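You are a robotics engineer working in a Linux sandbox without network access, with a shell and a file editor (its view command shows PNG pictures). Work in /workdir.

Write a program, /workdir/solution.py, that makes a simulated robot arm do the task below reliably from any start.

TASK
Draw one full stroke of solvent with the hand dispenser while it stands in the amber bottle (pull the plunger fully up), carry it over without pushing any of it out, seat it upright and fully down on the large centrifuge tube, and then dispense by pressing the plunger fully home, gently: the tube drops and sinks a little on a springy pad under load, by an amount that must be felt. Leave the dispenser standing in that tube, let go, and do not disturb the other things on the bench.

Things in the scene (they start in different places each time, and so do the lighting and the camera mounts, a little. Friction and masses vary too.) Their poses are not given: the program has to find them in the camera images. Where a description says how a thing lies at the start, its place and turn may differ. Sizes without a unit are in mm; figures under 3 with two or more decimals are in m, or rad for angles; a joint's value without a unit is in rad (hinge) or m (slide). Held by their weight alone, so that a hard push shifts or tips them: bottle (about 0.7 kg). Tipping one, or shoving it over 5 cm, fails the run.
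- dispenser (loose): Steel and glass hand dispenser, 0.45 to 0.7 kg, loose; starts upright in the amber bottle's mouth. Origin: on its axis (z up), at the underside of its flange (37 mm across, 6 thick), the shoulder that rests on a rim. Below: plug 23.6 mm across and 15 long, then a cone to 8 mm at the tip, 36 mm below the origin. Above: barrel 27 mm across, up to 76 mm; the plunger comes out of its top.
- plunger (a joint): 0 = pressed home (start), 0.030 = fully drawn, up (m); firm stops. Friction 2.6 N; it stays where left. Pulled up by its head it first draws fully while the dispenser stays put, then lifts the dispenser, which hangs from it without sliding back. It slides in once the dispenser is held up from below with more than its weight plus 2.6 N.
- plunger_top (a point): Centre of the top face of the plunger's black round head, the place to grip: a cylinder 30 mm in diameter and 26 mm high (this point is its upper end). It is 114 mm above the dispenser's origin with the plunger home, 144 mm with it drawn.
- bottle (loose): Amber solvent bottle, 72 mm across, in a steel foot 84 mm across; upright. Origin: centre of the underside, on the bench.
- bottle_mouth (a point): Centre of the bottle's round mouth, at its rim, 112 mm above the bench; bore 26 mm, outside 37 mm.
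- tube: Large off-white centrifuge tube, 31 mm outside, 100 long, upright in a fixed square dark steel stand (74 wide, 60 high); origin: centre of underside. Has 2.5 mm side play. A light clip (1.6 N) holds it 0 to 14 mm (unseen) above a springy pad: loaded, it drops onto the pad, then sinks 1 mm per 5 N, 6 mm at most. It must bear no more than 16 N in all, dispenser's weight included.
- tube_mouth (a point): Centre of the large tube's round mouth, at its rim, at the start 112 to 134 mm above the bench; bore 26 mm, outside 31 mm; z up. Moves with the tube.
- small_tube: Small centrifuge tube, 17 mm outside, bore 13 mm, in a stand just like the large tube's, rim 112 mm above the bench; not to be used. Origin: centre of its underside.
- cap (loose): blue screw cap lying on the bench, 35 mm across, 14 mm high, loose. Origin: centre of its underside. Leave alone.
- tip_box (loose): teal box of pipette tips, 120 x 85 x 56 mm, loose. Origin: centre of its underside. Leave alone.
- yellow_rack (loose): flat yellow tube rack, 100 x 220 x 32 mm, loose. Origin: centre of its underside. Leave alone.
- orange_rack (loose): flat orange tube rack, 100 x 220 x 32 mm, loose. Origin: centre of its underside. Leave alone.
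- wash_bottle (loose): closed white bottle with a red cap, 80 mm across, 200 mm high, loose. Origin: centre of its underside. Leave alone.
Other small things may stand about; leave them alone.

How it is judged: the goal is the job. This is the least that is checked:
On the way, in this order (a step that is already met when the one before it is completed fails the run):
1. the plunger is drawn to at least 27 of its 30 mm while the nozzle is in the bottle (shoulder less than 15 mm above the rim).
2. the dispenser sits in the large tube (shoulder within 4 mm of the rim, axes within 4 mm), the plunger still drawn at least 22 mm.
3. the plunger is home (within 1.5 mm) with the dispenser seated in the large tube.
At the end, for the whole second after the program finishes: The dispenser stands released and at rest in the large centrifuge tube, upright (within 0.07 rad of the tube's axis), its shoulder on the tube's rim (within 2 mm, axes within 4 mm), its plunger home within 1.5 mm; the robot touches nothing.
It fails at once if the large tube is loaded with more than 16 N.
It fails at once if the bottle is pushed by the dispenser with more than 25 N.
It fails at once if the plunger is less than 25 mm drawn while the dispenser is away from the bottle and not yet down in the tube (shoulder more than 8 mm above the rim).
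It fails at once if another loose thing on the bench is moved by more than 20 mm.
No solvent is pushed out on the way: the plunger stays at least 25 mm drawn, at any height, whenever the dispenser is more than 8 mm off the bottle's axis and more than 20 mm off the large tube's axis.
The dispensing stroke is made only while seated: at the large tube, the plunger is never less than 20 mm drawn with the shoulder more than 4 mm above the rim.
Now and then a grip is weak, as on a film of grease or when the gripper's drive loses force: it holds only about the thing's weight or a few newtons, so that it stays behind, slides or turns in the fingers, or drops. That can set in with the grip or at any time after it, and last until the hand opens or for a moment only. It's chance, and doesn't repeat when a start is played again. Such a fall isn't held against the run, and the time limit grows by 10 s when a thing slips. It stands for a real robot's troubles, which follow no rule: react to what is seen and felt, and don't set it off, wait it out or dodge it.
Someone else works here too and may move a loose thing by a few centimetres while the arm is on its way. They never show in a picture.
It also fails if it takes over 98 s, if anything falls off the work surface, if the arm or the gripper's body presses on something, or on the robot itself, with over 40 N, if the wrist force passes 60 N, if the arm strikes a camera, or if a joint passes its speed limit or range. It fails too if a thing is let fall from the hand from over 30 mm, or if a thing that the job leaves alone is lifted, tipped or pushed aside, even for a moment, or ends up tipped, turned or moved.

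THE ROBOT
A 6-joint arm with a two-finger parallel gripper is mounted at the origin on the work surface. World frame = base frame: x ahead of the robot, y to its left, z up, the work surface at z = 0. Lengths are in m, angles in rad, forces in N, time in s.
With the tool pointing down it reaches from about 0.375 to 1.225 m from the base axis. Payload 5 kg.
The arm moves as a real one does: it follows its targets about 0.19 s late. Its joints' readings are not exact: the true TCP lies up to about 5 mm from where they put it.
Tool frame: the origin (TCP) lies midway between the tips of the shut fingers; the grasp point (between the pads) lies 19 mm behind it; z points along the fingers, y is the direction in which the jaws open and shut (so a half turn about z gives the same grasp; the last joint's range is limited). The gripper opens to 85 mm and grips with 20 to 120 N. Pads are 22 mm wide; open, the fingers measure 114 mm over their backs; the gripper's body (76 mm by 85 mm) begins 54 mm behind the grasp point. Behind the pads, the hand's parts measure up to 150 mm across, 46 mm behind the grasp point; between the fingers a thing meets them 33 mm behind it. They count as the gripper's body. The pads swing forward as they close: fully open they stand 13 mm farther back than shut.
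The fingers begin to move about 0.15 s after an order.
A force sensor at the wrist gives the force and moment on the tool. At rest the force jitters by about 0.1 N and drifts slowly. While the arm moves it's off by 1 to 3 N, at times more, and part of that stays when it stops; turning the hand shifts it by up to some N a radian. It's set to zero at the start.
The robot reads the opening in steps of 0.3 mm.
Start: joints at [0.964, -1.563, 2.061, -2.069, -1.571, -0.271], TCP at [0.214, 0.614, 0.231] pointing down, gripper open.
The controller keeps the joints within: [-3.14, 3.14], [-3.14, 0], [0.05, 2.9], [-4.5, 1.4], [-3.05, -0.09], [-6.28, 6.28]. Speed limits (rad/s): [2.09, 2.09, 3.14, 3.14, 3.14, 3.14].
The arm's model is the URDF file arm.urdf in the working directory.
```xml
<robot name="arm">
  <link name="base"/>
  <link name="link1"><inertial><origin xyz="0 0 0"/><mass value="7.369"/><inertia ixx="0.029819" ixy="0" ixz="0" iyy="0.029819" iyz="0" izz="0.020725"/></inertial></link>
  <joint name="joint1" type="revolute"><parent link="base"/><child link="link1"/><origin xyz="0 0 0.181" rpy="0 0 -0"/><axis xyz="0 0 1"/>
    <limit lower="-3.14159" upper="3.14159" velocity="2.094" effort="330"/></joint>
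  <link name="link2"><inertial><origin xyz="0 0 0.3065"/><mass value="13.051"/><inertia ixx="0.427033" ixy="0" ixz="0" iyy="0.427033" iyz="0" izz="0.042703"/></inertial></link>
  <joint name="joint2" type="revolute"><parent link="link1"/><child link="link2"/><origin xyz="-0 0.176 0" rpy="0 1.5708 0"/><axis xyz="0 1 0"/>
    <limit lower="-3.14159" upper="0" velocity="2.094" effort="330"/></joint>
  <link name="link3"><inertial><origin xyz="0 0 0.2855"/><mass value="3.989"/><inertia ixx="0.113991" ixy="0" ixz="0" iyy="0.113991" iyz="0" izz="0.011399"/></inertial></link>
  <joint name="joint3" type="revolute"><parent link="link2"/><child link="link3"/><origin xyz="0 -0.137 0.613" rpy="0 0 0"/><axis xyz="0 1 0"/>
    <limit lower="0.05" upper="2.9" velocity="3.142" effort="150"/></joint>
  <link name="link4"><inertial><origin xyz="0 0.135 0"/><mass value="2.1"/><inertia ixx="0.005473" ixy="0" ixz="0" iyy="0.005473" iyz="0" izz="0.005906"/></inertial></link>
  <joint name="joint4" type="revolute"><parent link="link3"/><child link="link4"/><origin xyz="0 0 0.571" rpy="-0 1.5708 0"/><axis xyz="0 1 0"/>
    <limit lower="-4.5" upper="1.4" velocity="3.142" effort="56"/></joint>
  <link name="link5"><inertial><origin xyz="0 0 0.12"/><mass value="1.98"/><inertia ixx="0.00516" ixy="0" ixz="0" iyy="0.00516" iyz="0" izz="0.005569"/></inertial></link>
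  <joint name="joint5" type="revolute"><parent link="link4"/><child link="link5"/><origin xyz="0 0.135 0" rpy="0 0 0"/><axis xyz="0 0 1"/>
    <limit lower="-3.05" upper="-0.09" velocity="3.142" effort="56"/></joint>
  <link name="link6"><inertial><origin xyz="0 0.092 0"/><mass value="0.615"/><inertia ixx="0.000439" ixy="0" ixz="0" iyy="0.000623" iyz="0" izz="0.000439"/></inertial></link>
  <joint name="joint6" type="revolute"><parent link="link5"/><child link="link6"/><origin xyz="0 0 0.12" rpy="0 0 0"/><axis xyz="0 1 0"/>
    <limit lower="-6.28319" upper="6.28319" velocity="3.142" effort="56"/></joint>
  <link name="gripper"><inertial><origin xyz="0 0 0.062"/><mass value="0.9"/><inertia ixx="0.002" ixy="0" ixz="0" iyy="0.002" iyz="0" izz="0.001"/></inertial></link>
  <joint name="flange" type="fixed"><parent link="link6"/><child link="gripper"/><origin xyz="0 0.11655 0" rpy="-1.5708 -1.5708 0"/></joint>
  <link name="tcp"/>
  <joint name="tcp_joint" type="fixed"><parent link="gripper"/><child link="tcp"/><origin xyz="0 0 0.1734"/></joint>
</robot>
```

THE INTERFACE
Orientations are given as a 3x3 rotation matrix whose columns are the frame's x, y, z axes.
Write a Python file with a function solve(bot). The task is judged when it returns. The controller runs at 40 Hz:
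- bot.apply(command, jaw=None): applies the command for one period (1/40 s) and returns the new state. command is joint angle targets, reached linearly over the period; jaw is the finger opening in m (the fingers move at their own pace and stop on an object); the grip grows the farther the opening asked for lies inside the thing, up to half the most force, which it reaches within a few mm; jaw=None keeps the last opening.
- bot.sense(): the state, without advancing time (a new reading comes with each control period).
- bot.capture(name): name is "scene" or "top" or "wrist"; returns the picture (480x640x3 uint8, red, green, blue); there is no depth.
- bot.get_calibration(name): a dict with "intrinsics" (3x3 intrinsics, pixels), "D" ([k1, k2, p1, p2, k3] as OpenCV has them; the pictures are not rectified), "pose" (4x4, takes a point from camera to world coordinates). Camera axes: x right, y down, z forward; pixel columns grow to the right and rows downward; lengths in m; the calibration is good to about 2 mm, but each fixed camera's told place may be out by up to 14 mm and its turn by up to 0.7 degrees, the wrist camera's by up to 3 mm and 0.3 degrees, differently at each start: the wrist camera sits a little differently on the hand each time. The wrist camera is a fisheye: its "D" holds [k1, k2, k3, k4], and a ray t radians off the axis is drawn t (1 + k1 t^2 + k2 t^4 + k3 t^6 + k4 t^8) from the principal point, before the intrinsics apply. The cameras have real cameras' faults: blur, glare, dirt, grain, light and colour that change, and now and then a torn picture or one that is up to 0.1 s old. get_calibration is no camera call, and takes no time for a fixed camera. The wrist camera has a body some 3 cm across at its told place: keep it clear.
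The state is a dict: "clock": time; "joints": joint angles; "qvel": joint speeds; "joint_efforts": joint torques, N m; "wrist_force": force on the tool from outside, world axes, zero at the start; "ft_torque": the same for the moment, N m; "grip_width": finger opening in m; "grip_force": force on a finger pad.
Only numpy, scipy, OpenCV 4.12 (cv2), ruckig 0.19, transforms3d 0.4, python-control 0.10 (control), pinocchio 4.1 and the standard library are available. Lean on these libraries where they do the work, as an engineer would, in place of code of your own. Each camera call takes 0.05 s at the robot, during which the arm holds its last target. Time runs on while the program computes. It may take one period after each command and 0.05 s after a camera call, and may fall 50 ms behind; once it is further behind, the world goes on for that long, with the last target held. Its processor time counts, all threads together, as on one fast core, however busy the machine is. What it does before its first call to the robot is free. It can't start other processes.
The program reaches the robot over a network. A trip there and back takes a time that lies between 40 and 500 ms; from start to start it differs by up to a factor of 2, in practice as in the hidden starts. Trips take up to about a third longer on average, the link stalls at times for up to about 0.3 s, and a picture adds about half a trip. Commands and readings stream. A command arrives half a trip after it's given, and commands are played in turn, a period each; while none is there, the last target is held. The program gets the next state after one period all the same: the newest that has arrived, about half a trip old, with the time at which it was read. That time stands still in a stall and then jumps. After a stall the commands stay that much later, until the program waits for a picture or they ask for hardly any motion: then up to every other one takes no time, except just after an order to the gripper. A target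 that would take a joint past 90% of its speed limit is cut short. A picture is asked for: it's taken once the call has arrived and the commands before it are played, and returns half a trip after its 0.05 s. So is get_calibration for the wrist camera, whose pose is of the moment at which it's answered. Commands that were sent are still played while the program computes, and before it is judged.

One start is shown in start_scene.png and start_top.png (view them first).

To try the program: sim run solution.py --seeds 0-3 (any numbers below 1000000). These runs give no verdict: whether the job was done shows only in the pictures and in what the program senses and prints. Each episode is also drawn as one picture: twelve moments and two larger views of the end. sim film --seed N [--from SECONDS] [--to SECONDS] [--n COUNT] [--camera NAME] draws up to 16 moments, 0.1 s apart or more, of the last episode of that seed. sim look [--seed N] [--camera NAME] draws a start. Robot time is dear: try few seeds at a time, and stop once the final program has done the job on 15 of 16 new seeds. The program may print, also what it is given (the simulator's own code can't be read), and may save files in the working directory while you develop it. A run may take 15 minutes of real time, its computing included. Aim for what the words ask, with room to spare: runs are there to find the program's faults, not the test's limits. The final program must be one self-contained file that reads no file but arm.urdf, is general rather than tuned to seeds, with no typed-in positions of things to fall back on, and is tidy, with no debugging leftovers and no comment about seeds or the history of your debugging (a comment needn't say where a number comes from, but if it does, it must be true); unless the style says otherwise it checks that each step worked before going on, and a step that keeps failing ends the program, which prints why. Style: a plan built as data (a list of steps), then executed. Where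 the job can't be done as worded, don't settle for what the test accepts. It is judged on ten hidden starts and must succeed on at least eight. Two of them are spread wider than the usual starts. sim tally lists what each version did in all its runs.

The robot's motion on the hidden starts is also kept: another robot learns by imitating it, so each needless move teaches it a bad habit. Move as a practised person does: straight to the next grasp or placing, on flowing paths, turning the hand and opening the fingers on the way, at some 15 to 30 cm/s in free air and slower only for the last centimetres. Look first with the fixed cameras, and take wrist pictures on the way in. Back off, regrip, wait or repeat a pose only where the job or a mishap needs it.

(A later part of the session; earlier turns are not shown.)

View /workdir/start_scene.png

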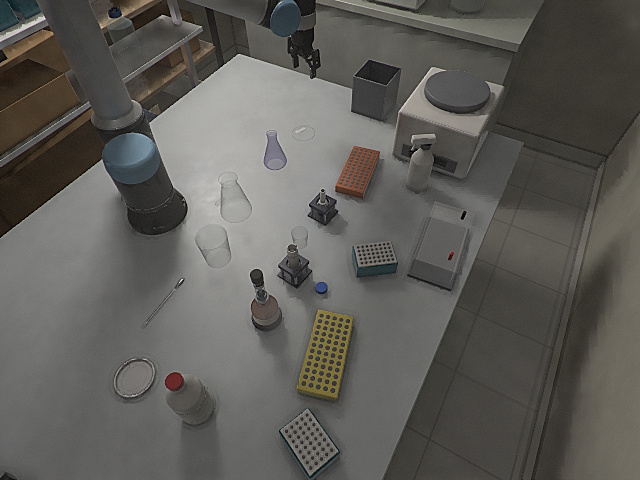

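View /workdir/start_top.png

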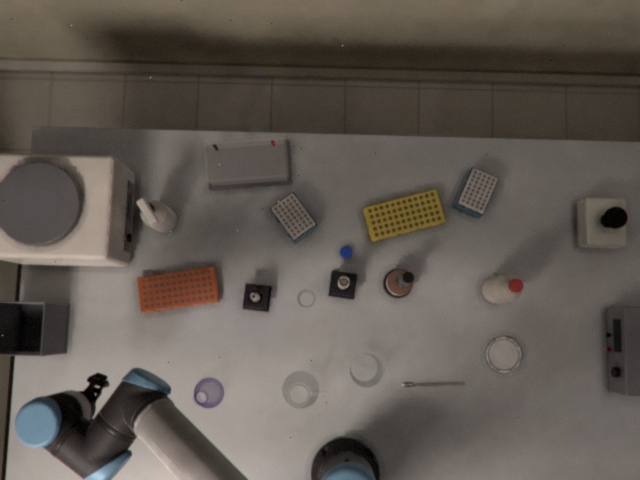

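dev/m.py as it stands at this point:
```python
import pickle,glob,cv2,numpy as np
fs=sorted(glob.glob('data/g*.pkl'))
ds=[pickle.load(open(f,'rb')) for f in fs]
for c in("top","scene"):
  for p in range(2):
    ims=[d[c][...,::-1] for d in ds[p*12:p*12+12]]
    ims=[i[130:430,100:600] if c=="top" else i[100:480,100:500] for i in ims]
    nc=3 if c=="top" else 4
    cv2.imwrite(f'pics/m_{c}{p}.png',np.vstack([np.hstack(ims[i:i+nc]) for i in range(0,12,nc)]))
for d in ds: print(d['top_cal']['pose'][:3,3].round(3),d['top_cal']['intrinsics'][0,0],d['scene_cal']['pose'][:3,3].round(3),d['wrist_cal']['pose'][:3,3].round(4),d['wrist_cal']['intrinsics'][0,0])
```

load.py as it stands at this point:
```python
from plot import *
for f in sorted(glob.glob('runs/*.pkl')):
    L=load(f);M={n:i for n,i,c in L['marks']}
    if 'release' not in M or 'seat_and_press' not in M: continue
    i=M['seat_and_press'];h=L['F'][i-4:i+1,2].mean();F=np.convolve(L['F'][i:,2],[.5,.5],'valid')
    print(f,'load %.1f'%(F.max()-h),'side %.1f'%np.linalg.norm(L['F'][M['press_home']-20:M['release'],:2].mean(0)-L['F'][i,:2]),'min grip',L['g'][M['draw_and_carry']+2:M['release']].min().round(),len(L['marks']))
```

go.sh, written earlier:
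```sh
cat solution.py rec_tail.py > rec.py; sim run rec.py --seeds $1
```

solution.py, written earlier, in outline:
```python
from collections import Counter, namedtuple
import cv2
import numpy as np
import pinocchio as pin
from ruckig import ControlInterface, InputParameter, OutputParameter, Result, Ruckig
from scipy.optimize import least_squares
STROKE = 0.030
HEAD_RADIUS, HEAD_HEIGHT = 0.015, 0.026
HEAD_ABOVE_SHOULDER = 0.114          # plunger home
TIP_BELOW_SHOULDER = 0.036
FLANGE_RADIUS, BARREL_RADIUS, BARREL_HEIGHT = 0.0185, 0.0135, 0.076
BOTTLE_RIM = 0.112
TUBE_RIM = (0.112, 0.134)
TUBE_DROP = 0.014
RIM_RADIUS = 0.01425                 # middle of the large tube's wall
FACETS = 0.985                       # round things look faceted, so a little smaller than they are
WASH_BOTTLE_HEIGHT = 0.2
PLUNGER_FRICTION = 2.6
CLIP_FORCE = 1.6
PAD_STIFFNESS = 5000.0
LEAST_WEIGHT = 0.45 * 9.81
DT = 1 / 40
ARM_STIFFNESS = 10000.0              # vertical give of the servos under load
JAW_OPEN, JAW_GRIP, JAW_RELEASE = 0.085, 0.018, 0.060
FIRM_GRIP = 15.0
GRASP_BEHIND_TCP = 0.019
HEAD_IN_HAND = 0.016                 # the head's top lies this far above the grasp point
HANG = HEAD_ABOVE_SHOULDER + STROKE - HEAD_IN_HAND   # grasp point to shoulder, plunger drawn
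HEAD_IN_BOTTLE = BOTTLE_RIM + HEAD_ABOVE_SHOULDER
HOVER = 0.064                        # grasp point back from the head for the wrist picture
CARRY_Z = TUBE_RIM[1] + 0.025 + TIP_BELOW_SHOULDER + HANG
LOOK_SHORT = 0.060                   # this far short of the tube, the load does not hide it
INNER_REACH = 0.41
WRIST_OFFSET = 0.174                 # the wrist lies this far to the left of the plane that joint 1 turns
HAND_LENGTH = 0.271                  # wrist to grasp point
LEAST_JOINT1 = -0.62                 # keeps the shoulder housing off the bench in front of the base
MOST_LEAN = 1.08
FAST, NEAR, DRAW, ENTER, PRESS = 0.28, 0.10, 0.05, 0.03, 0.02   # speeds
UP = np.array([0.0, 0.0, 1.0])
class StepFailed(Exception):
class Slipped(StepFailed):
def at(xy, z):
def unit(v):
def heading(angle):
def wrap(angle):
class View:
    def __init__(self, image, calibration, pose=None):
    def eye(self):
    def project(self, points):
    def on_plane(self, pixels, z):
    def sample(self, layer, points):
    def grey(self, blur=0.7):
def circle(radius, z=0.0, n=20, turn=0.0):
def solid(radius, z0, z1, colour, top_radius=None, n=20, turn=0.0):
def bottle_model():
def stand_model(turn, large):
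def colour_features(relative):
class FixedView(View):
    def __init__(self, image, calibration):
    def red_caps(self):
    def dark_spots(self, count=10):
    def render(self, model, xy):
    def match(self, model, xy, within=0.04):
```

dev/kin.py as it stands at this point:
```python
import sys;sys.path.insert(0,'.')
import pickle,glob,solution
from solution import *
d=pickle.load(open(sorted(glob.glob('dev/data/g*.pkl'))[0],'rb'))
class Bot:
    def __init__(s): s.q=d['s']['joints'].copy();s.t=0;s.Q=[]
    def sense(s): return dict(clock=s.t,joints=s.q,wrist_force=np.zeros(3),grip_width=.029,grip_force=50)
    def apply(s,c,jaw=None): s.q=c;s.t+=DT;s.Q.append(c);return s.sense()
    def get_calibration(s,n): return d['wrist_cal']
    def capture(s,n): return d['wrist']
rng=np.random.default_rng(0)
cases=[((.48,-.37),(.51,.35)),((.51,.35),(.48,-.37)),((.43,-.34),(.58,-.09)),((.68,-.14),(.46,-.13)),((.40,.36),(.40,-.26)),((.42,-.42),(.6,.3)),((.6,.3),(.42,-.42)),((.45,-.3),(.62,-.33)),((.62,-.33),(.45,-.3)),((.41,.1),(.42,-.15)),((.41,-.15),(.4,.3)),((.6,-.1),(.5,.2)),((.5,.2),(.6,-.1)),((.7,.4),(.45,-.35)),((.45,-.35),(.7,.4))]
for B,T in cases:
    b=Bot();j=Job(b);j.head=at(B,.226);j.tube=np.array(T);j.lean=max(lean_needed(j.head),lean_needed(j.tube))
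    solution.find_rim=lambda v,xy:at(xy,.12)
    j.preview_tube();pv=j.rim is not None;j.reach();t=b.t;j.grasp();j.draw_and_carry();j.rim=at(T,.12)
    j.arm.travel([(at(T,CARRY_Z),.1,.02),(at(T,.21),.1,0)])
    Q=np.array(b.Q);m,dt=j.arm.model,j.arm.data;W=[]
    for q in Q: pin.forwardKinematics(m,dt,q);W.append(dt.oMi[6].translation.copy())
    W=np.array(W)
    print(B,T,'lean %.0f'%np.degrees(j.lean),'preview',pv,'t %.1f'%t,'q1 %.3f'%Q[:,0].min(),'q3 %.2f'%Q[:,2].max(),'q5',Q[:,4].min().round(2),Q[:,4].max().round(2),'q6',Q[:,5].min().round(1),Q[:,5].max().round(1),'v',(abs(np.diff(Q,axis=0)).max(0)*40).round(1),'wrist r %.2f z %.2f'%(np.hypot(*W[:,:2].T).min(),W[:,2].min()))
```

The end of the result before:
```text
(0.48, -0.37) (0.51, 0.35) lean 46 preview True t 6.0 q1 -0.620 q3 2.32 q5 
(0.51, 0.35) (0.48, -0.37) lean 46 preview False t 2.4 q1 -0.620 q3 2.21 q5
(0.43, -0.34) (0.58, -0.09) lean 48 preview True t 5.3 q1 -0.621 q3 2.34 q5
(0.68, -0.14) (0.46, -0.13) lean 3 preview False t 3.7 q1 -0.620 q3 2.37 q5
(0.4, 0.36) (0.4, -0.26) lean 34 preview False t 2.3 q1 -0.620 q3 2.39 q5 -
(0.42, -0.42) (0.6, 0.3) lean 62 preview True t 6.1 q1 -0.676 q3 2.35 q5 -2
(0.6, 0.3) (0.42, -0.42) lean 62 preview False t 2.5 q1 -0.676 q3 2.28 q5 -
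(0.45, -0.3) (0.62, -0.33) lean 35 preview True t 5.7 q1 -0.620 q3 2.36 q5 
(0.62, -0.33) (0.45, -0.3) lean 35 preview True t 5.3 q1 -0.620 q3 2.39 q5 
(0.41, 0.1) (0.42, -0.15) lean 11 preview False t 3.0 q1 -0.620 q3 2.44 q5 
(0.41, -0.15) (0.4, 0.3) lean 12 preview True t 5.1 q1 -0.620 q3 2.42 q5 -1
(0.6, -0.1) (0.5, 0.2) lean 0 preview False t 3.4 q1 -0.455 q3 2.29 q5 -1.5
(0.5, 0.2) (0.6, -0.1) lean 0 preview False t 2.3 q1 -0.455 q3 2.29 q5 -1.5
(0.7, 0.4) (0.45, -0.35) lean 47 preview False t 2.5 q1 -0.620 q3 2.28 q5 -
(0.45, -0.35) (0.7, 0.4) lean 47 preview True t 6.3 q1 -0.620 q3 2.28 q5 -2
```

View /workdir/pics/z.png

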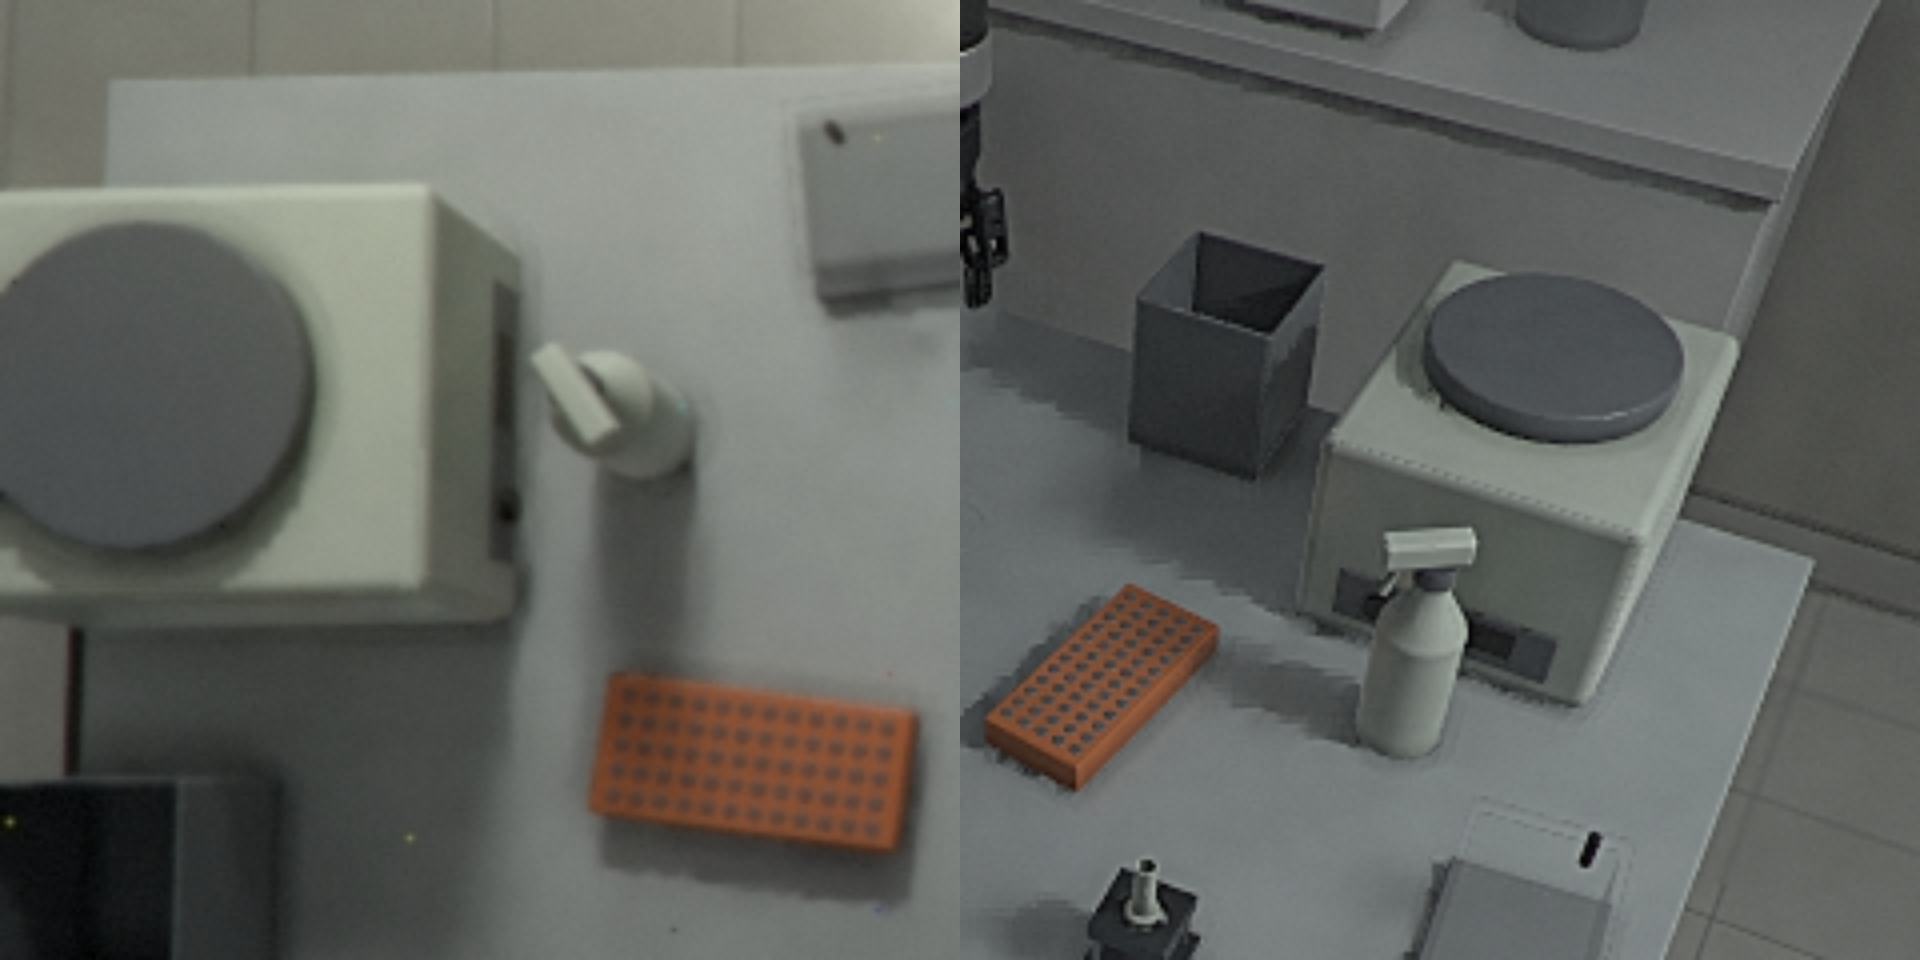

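```bash
cd /workdir; python - <<'E'
import pickle,glob
from solution import *
d=pickle.load(open(sorted(glob.glob('dev/data/g*.pkl'))[0],'rb'))
V=[View(d[n],d[n+'_cal']) for n in('top','scene')]
for n,a,b in[('spray',(575,392),(1430,535)),('centrifuge',(418,585),(1330,440)),('bin',(175,785),(1268,338))]:
    A=np.zeros((3,3));r_=np.zeros(3)
    for v,px in zip(V,[(a[0]/4,130+a[1]/4),(300+(b[0]-960)/4,b[1]/4)]):
        r=unit(v.on_plane(np.array(px),0)-v.eye);P=np.eye(3)-np.outer(r,r);A+=P;r_+=P@v.eye
    print(n,np.linalg.solve(A,r_).round(3))
E
mv runs/* dev/old/; k=0; for ms in behind:9 press:20 slide:103; do m=${ms%:*}; (cat solution.py rec_tail.py; echo "MODE='$m'"; cat fault_tail.py) | sed "s/z>.212/z>.231/; s/z>.203/z>.222/; s/z<.212/z<.235/" > dev/f_$m.py; echo == $m; sim run dev/f_$m.py --seeds ${ms#*:} | grep -v -E "printed|drawn|1 run" | cut -c1-200; done; python load.py; sim tally | tail -4
```

```text
spray [0.686 0.56  0.189]
centrifuge [0.562 0.668 0.167]
bin [0.434 0.844 0.128]
== behind
seed 9: ran (31.66 s, 0.53 s of it while the program computed)
  peaks (forces smoothed over 0.04 s; joint_speed as a share of its limit): {'wrist_N': 5.59, 'joint_speed': 0.42}
    fit bright_line [631.6  68.9 120.3] 0.97
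    fit rising_edge [ 505.7 -313.5  226. ] 0.97
    draw_and_carry: the dispenser has slipped out of the fingers; going on with let_go, hover, sight_head, grasp, draw_and_carry.
    fit rising_edge [ 505.4 -313.5  244.4] 0.94
    lean 28 head expected [631.7  68.9 225.1] give [-0.15  0.02 -0.8 ]
    fit rising_edge [631.7  69.2 225.4] 0.93
    Done: the dispenser stands in the large tube with its plunger home.
    /workdir/runs/1799218677_12158.pkl [('survey', 0.2), ('preview', 1.6), ('reach', 5.5), ('sight_h', 7.6), ('grasp', 8.5), ('draw_an', 10.5), ('let_go', 13.6), ('hover', 14.3), ('sight_h', 15.3), ('
== press
seed 20: ran (34.46 s, 0.64 s of it while the program computed)
  peaks (forces smoothed over 0.04 s; joint_speed as a share of its limit): {'wrist_N': 7.15, 'joint_speed': 0.45}
    fit rising_edge [632.4 194.4 225.8] 0.93
    fit bright_line [ 516.1 -368.   117.6] 0.99
    lean 42 head expected [ 516.1 -368.   236.4] give [-0.04  0.07 -5.42]
    fit rising_edge [ 516.4 -367.   246.4] 0.9
    inspect: the plunger's head stands too high; going on with let_go, hover, sight_head, grasp, press_on, press_home, release, inspect.
    fit rising_edge [ 516.3 -367.3  246.1] 0.9
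    lean 42 head expected [ 516.4 -367.4  229.3] give [-0.11  0.15 -0.9 ]
    fit rising_edge [ 516.7 -367.4  230.6] 0.88
    Done: the dispenser stands in the large tube with its plunger home.
    /workdir/runs/1799218725_12946.pkl [('survey', 0.2), ('preview', 1.7), ('reach', 1.7), ('sight_h', 4.5), ('grasp', 5.4), ('draw_an', 7.4), ('sight_t', 10.9), ('seat_an', 11.8), ('press_h', 16.7), 
== slide
seed 103: ran (26.86 s, 0.5 s of it while the program computed)
  peaks (forces smoothed over 0.04 s; joint_speed as a share of its limit): {'wrist_N': 5.58, 'joint_speed': 0.5}
    fit bright_line [511.6 348.8 123.8] 0.88
    fit rising_edge [ 480.1 -372.7  223.1] 0.82
    lean 44 head expected [511.8 348.9 238.8] give [-0.19 -0.07 -0.81]
    fit rising_edge [511.4 348.8 223.8] 0.88
    Done: the dispenser stands in the large tube with its plunger home.
    /workdir/runs/1799218763_13848.pkl [('survey', 0.2), ('preview', 2.0), ('reach', 5.6), ('sight_h', 8.7), ('grasp', 9.7), ('draw_an', 11.9), ('sight_t', 16.4), ('seat_an', 16.4), ('press_h', 20.3),
runs/1799218677_12158.pkl load 11.6 side 3.0 min grip 60.0 16
runs/1799218725_12946.pkl load 11.5 side 0.6 min grip 0.0 19
runs/1799218763_13848.pkl load 9.1 side 0.8 min grip 0.0 11
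version 18, dev/f_behind.py: 1 runs, on seeds 9; peak wrist force 6 N, highest fall 0 mm, largest shift of a thing to be left alone 0 mm
version 19, dev/f_press.py: 1 runs, on seeds 20; peak wrist force 7 N, highest fall 0 mm, largest shift of a thing to be left alone 0 mm
version 20, dev/f_slide.py: 1 runs, on seeds 103; peak wrist force 6 N, highest fall 0 mm, largest shift of a thing to be left alone 0 mm
The program as it stands hasn't run.
```

```bash
cd /workdir; mv runs/* dev/old/; rmdir runs; mv plot.py load.py rec_tail.py fault_tail.py go.sh rec.py dev/; awk 'length>120' solution.py; sim run solution.py --seeds 7000-7007 | grep -v -E "printed|drawn"; sim tally | tail -1; sim run solution.py --seeds 7008-7015 | grep -v -E "printed|drawn"; sim tally | tail -1
python - <<'E'
import cv2,glob,numpy as np
T=[]
for f in sorted(glob.glob('pics/film_*_70[01]?.png'),key=lambda f:f[-8:]):
    i=cv2.imread(f);T.append(np.hstack([i[830:1050,240:420],cv2.resize(i[480:675,960:1137],(200,220))]))
cv2.imwrite('pics/z.png',cv2.resize(np.vstack([np.hstack(T[k:k+4]) for k in range(0,16,4)]),None,fx=1.25,fy=1.25))
E
```

View /workdir/pics/z.png

```text
seed 7000: ran (21.91 s, 0.46 s of it while the program computed)
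  peaks (forces smoothed over 0.04 s; joint_speed as a share of its limit): {'wrist_N': 6.77, 'joint_speed': 0.36}
    Done: the dispenser stands in the large tube with its plunger home.
seed 7001: ran (20.68 s, 0.61 s of it while the program computed)
  peaks (forces smoothed over 0.04 s; joint_speed as a share of its limit): {'wrist_N': 5.64, 'joint_speed': 0.33}
    Done: the dispenser stands in the large tube with its plunger home.
seed 7002: ran (20.78 s, 0.67 s of it while the program computed)
  peaks (forces smoothed over 0.04 s; joint_speed as a share of its limit): {'wrist_N': 6.58, 'joint_speed': 0.38}
    Done: the dispenser stands in the large tube with its plunger home.
seed 7003: ran (21.9 s, 0.62 s of it while the program computed)
  peaks (forces smoothed over 0.04 s; joint_speed as a share of its limit): {'wrist_N': 6.0, 'joint_speed': 0.28}
    Done: the dispenser stands in the large tube with its plunger home.
seed 7004: ran (22.67 s, 0.71 s of it while the program computed)
  peaks (forces smoothed over 0.04 s; joint_speed as a share of its limit): {'wrist_N': 6.89, 'joint_speed': 0.28}
    Done: the dispenser stands in the large tube with its plunger home.
seed 7005: ran (21.86 s, 0.47 s of it while the program computed)
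  peaks (forces smoothed over 0.04 s; joint_speed as a share of its limit): {'wrist_N': 6.04, 'joint_speed': 0.42}
    Done: the dispenser stands in the large tube with its plunger home.
seed 7006: ran (21.8 s, 0.48 s of it while the program computed)
  peaks (forces smoothed over 0.04 s; joint_speed as a share of its limit): {'wrist_N': 5.81, 'joint_speed': 0.46}
    Done: the dispenser stands in the large tube with its plunger home.
seed 7007: ran (21.55 s, 0.49 s of it while the program computed)
  peaks (forces smoothed over 0.04 s; joint_speed as a share of its limit): {'wrist_N': 6.87, 'joint_speed': 0.41}
    Done: the dispenser stands in the large tube with its plunger home.
8 run
version 21, solution.py as it stands: 8 runs, on seeds 7000-7007; peak wrist force 7 N, highest fall 0 mm, largest shift of a thing to be left alone 0 mm
seed 7008: ran (24.37 s, 0.5 s of it while the program computed)
  peaks (forces smoothed over 0.04 s; joint_speed as a share of its limit): {'wrist_N': 6.66, 'joint_speed': 0.4}
    Done: the dispenser stands in the large tube with its plunger home.
seed 7009: ran (23.82 s, 0.48 s of it while the program computed)
  peaks (forces smoothed over 0.04 s; joint_speed as a share of its limit): {'wrist_N': 6.02, 'joint_speed': 0.46}
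    Done: the dispenser stands in the large tube with its plunger home.
seed 7010: ran (20.42 s, 0.68 s of it while the program computed)
  peaks (forces smoothed over 0.04 s; joint_speed as a share of its limit): {'wrist_N': 7.39, 'joint_speed': 0.25}
    Done: the dispenser stands in the large tube with its plunger home.
seed 7011: ran (21.87 s, 0.62 s of it while the program computed)
  peaks (forces smoothed over 0.04 s; joint_speed as a share of its limit): {'wrist_N': 7.33, 'joint_speed': 0.3}
    Done: the dispenser stands in the large tube with its plunger home.
seed 7012: ran (19.41 s, 0.62 s of it while the program computed)
  peaks (forces smoothed over 0.04 s; joint_speed as a share of its limit): {'wrist_N': 6.03, 'joint_speed': 0.37}
    Done: the dispenser stands in the large tube with its plunger home.
seed 7013: ran (21.53 s, 0.57 s of it while the program computed)
  peaks (forces smoothed over 0.04 s; joint_speed as a share of its limit): {'wrist_N': 6.0, 'joint_speed': 0.24}
    Done: the dispenser stands in the large tube with its plunger home.
seed 7014: ran (21.19 s, 0.61 s of it while the program computed)
  peaks (forces smoothed over 0.04 s; joint_speed as a share of its limit): {'wrist_N': 7.15, 'joint_speed': 0.33}
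    Done: the dispenser stands in the large tube with its plunger home.
seed 7015: ran (21.02 s, 0.66 s of it while the program computed)
  peaks (forces smoothed over 0.04 s; joint_speed as a share of its limit): {'wrist_N': 5.66, 'joint_speed': 0.27}
    Done: the dispenser stands in the large tube with its plunger home.
8 run
version 21, solution.py as it stands: 16 runs, on seeds 7000-7015; peak wrist force 7 N, highest fall 0 mm, largest shift of a thing to be left alone 0 mm
```

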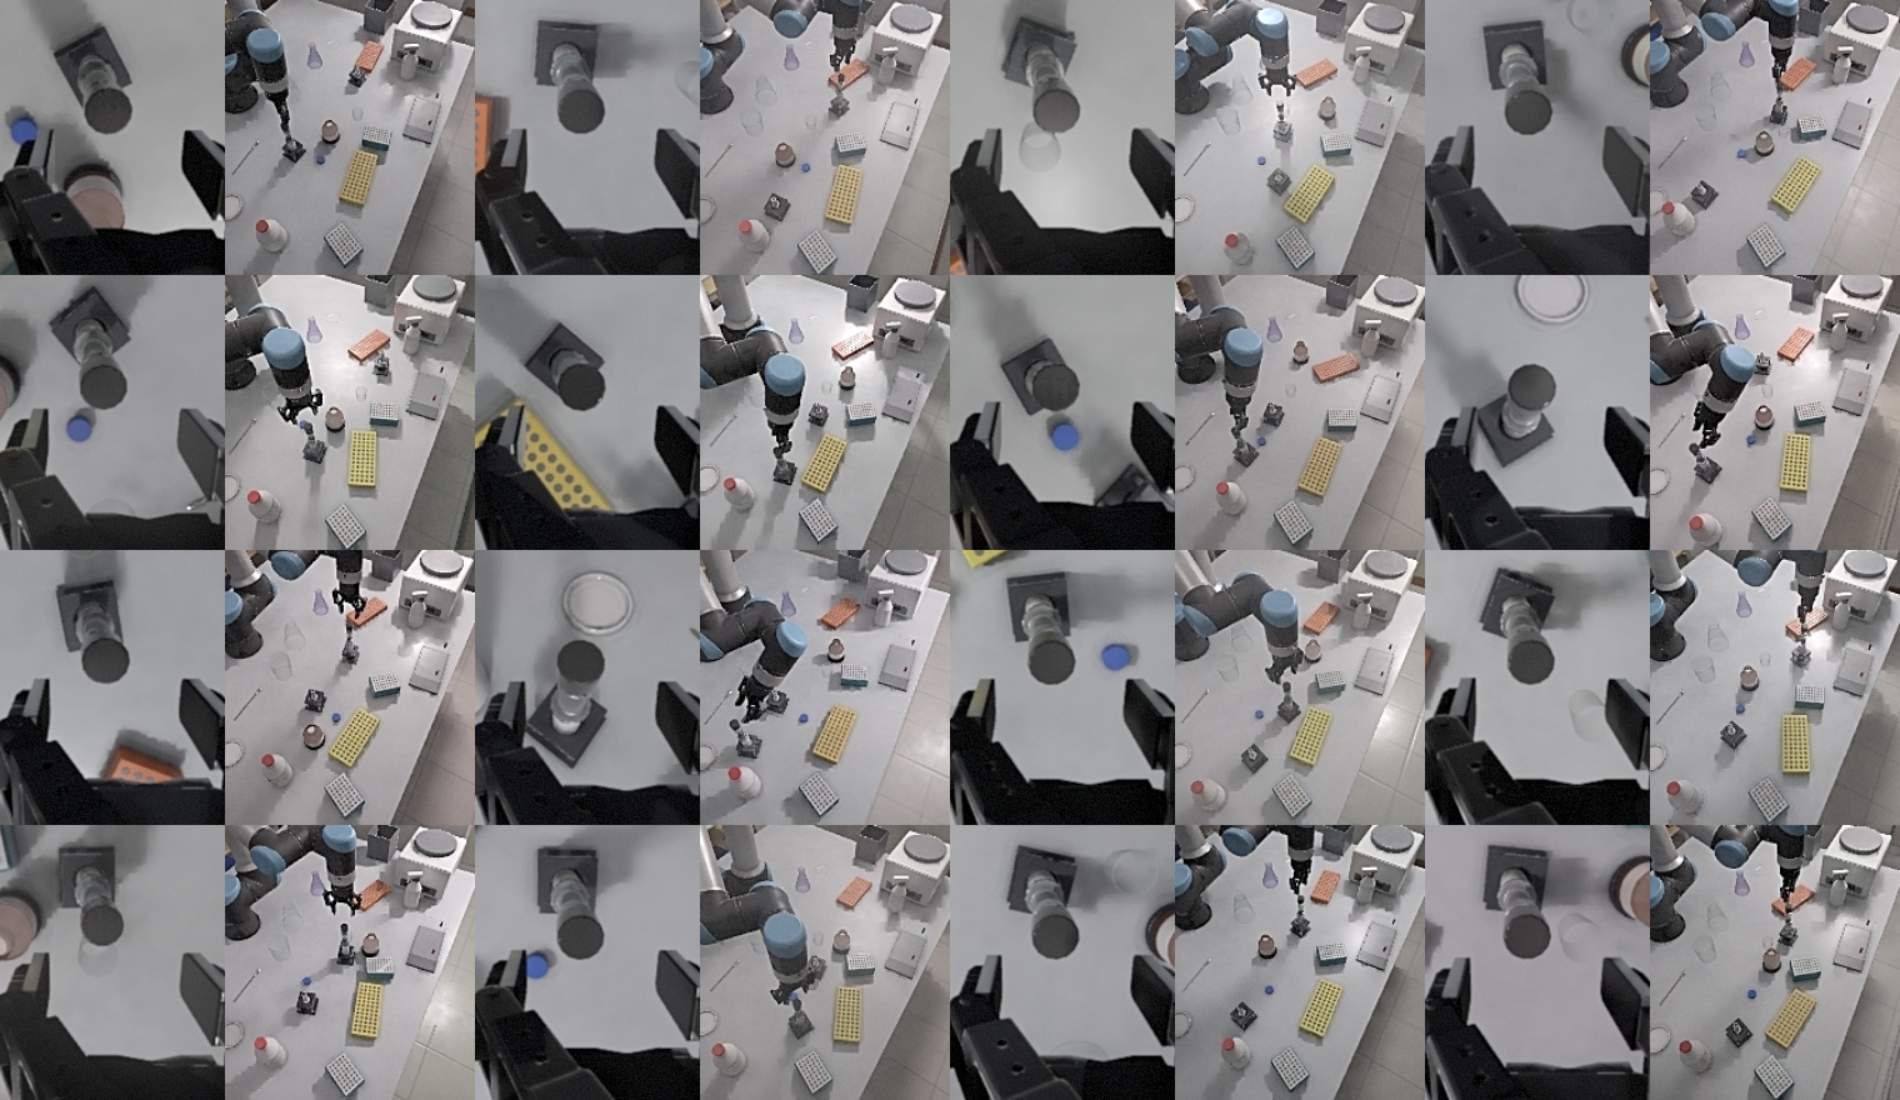

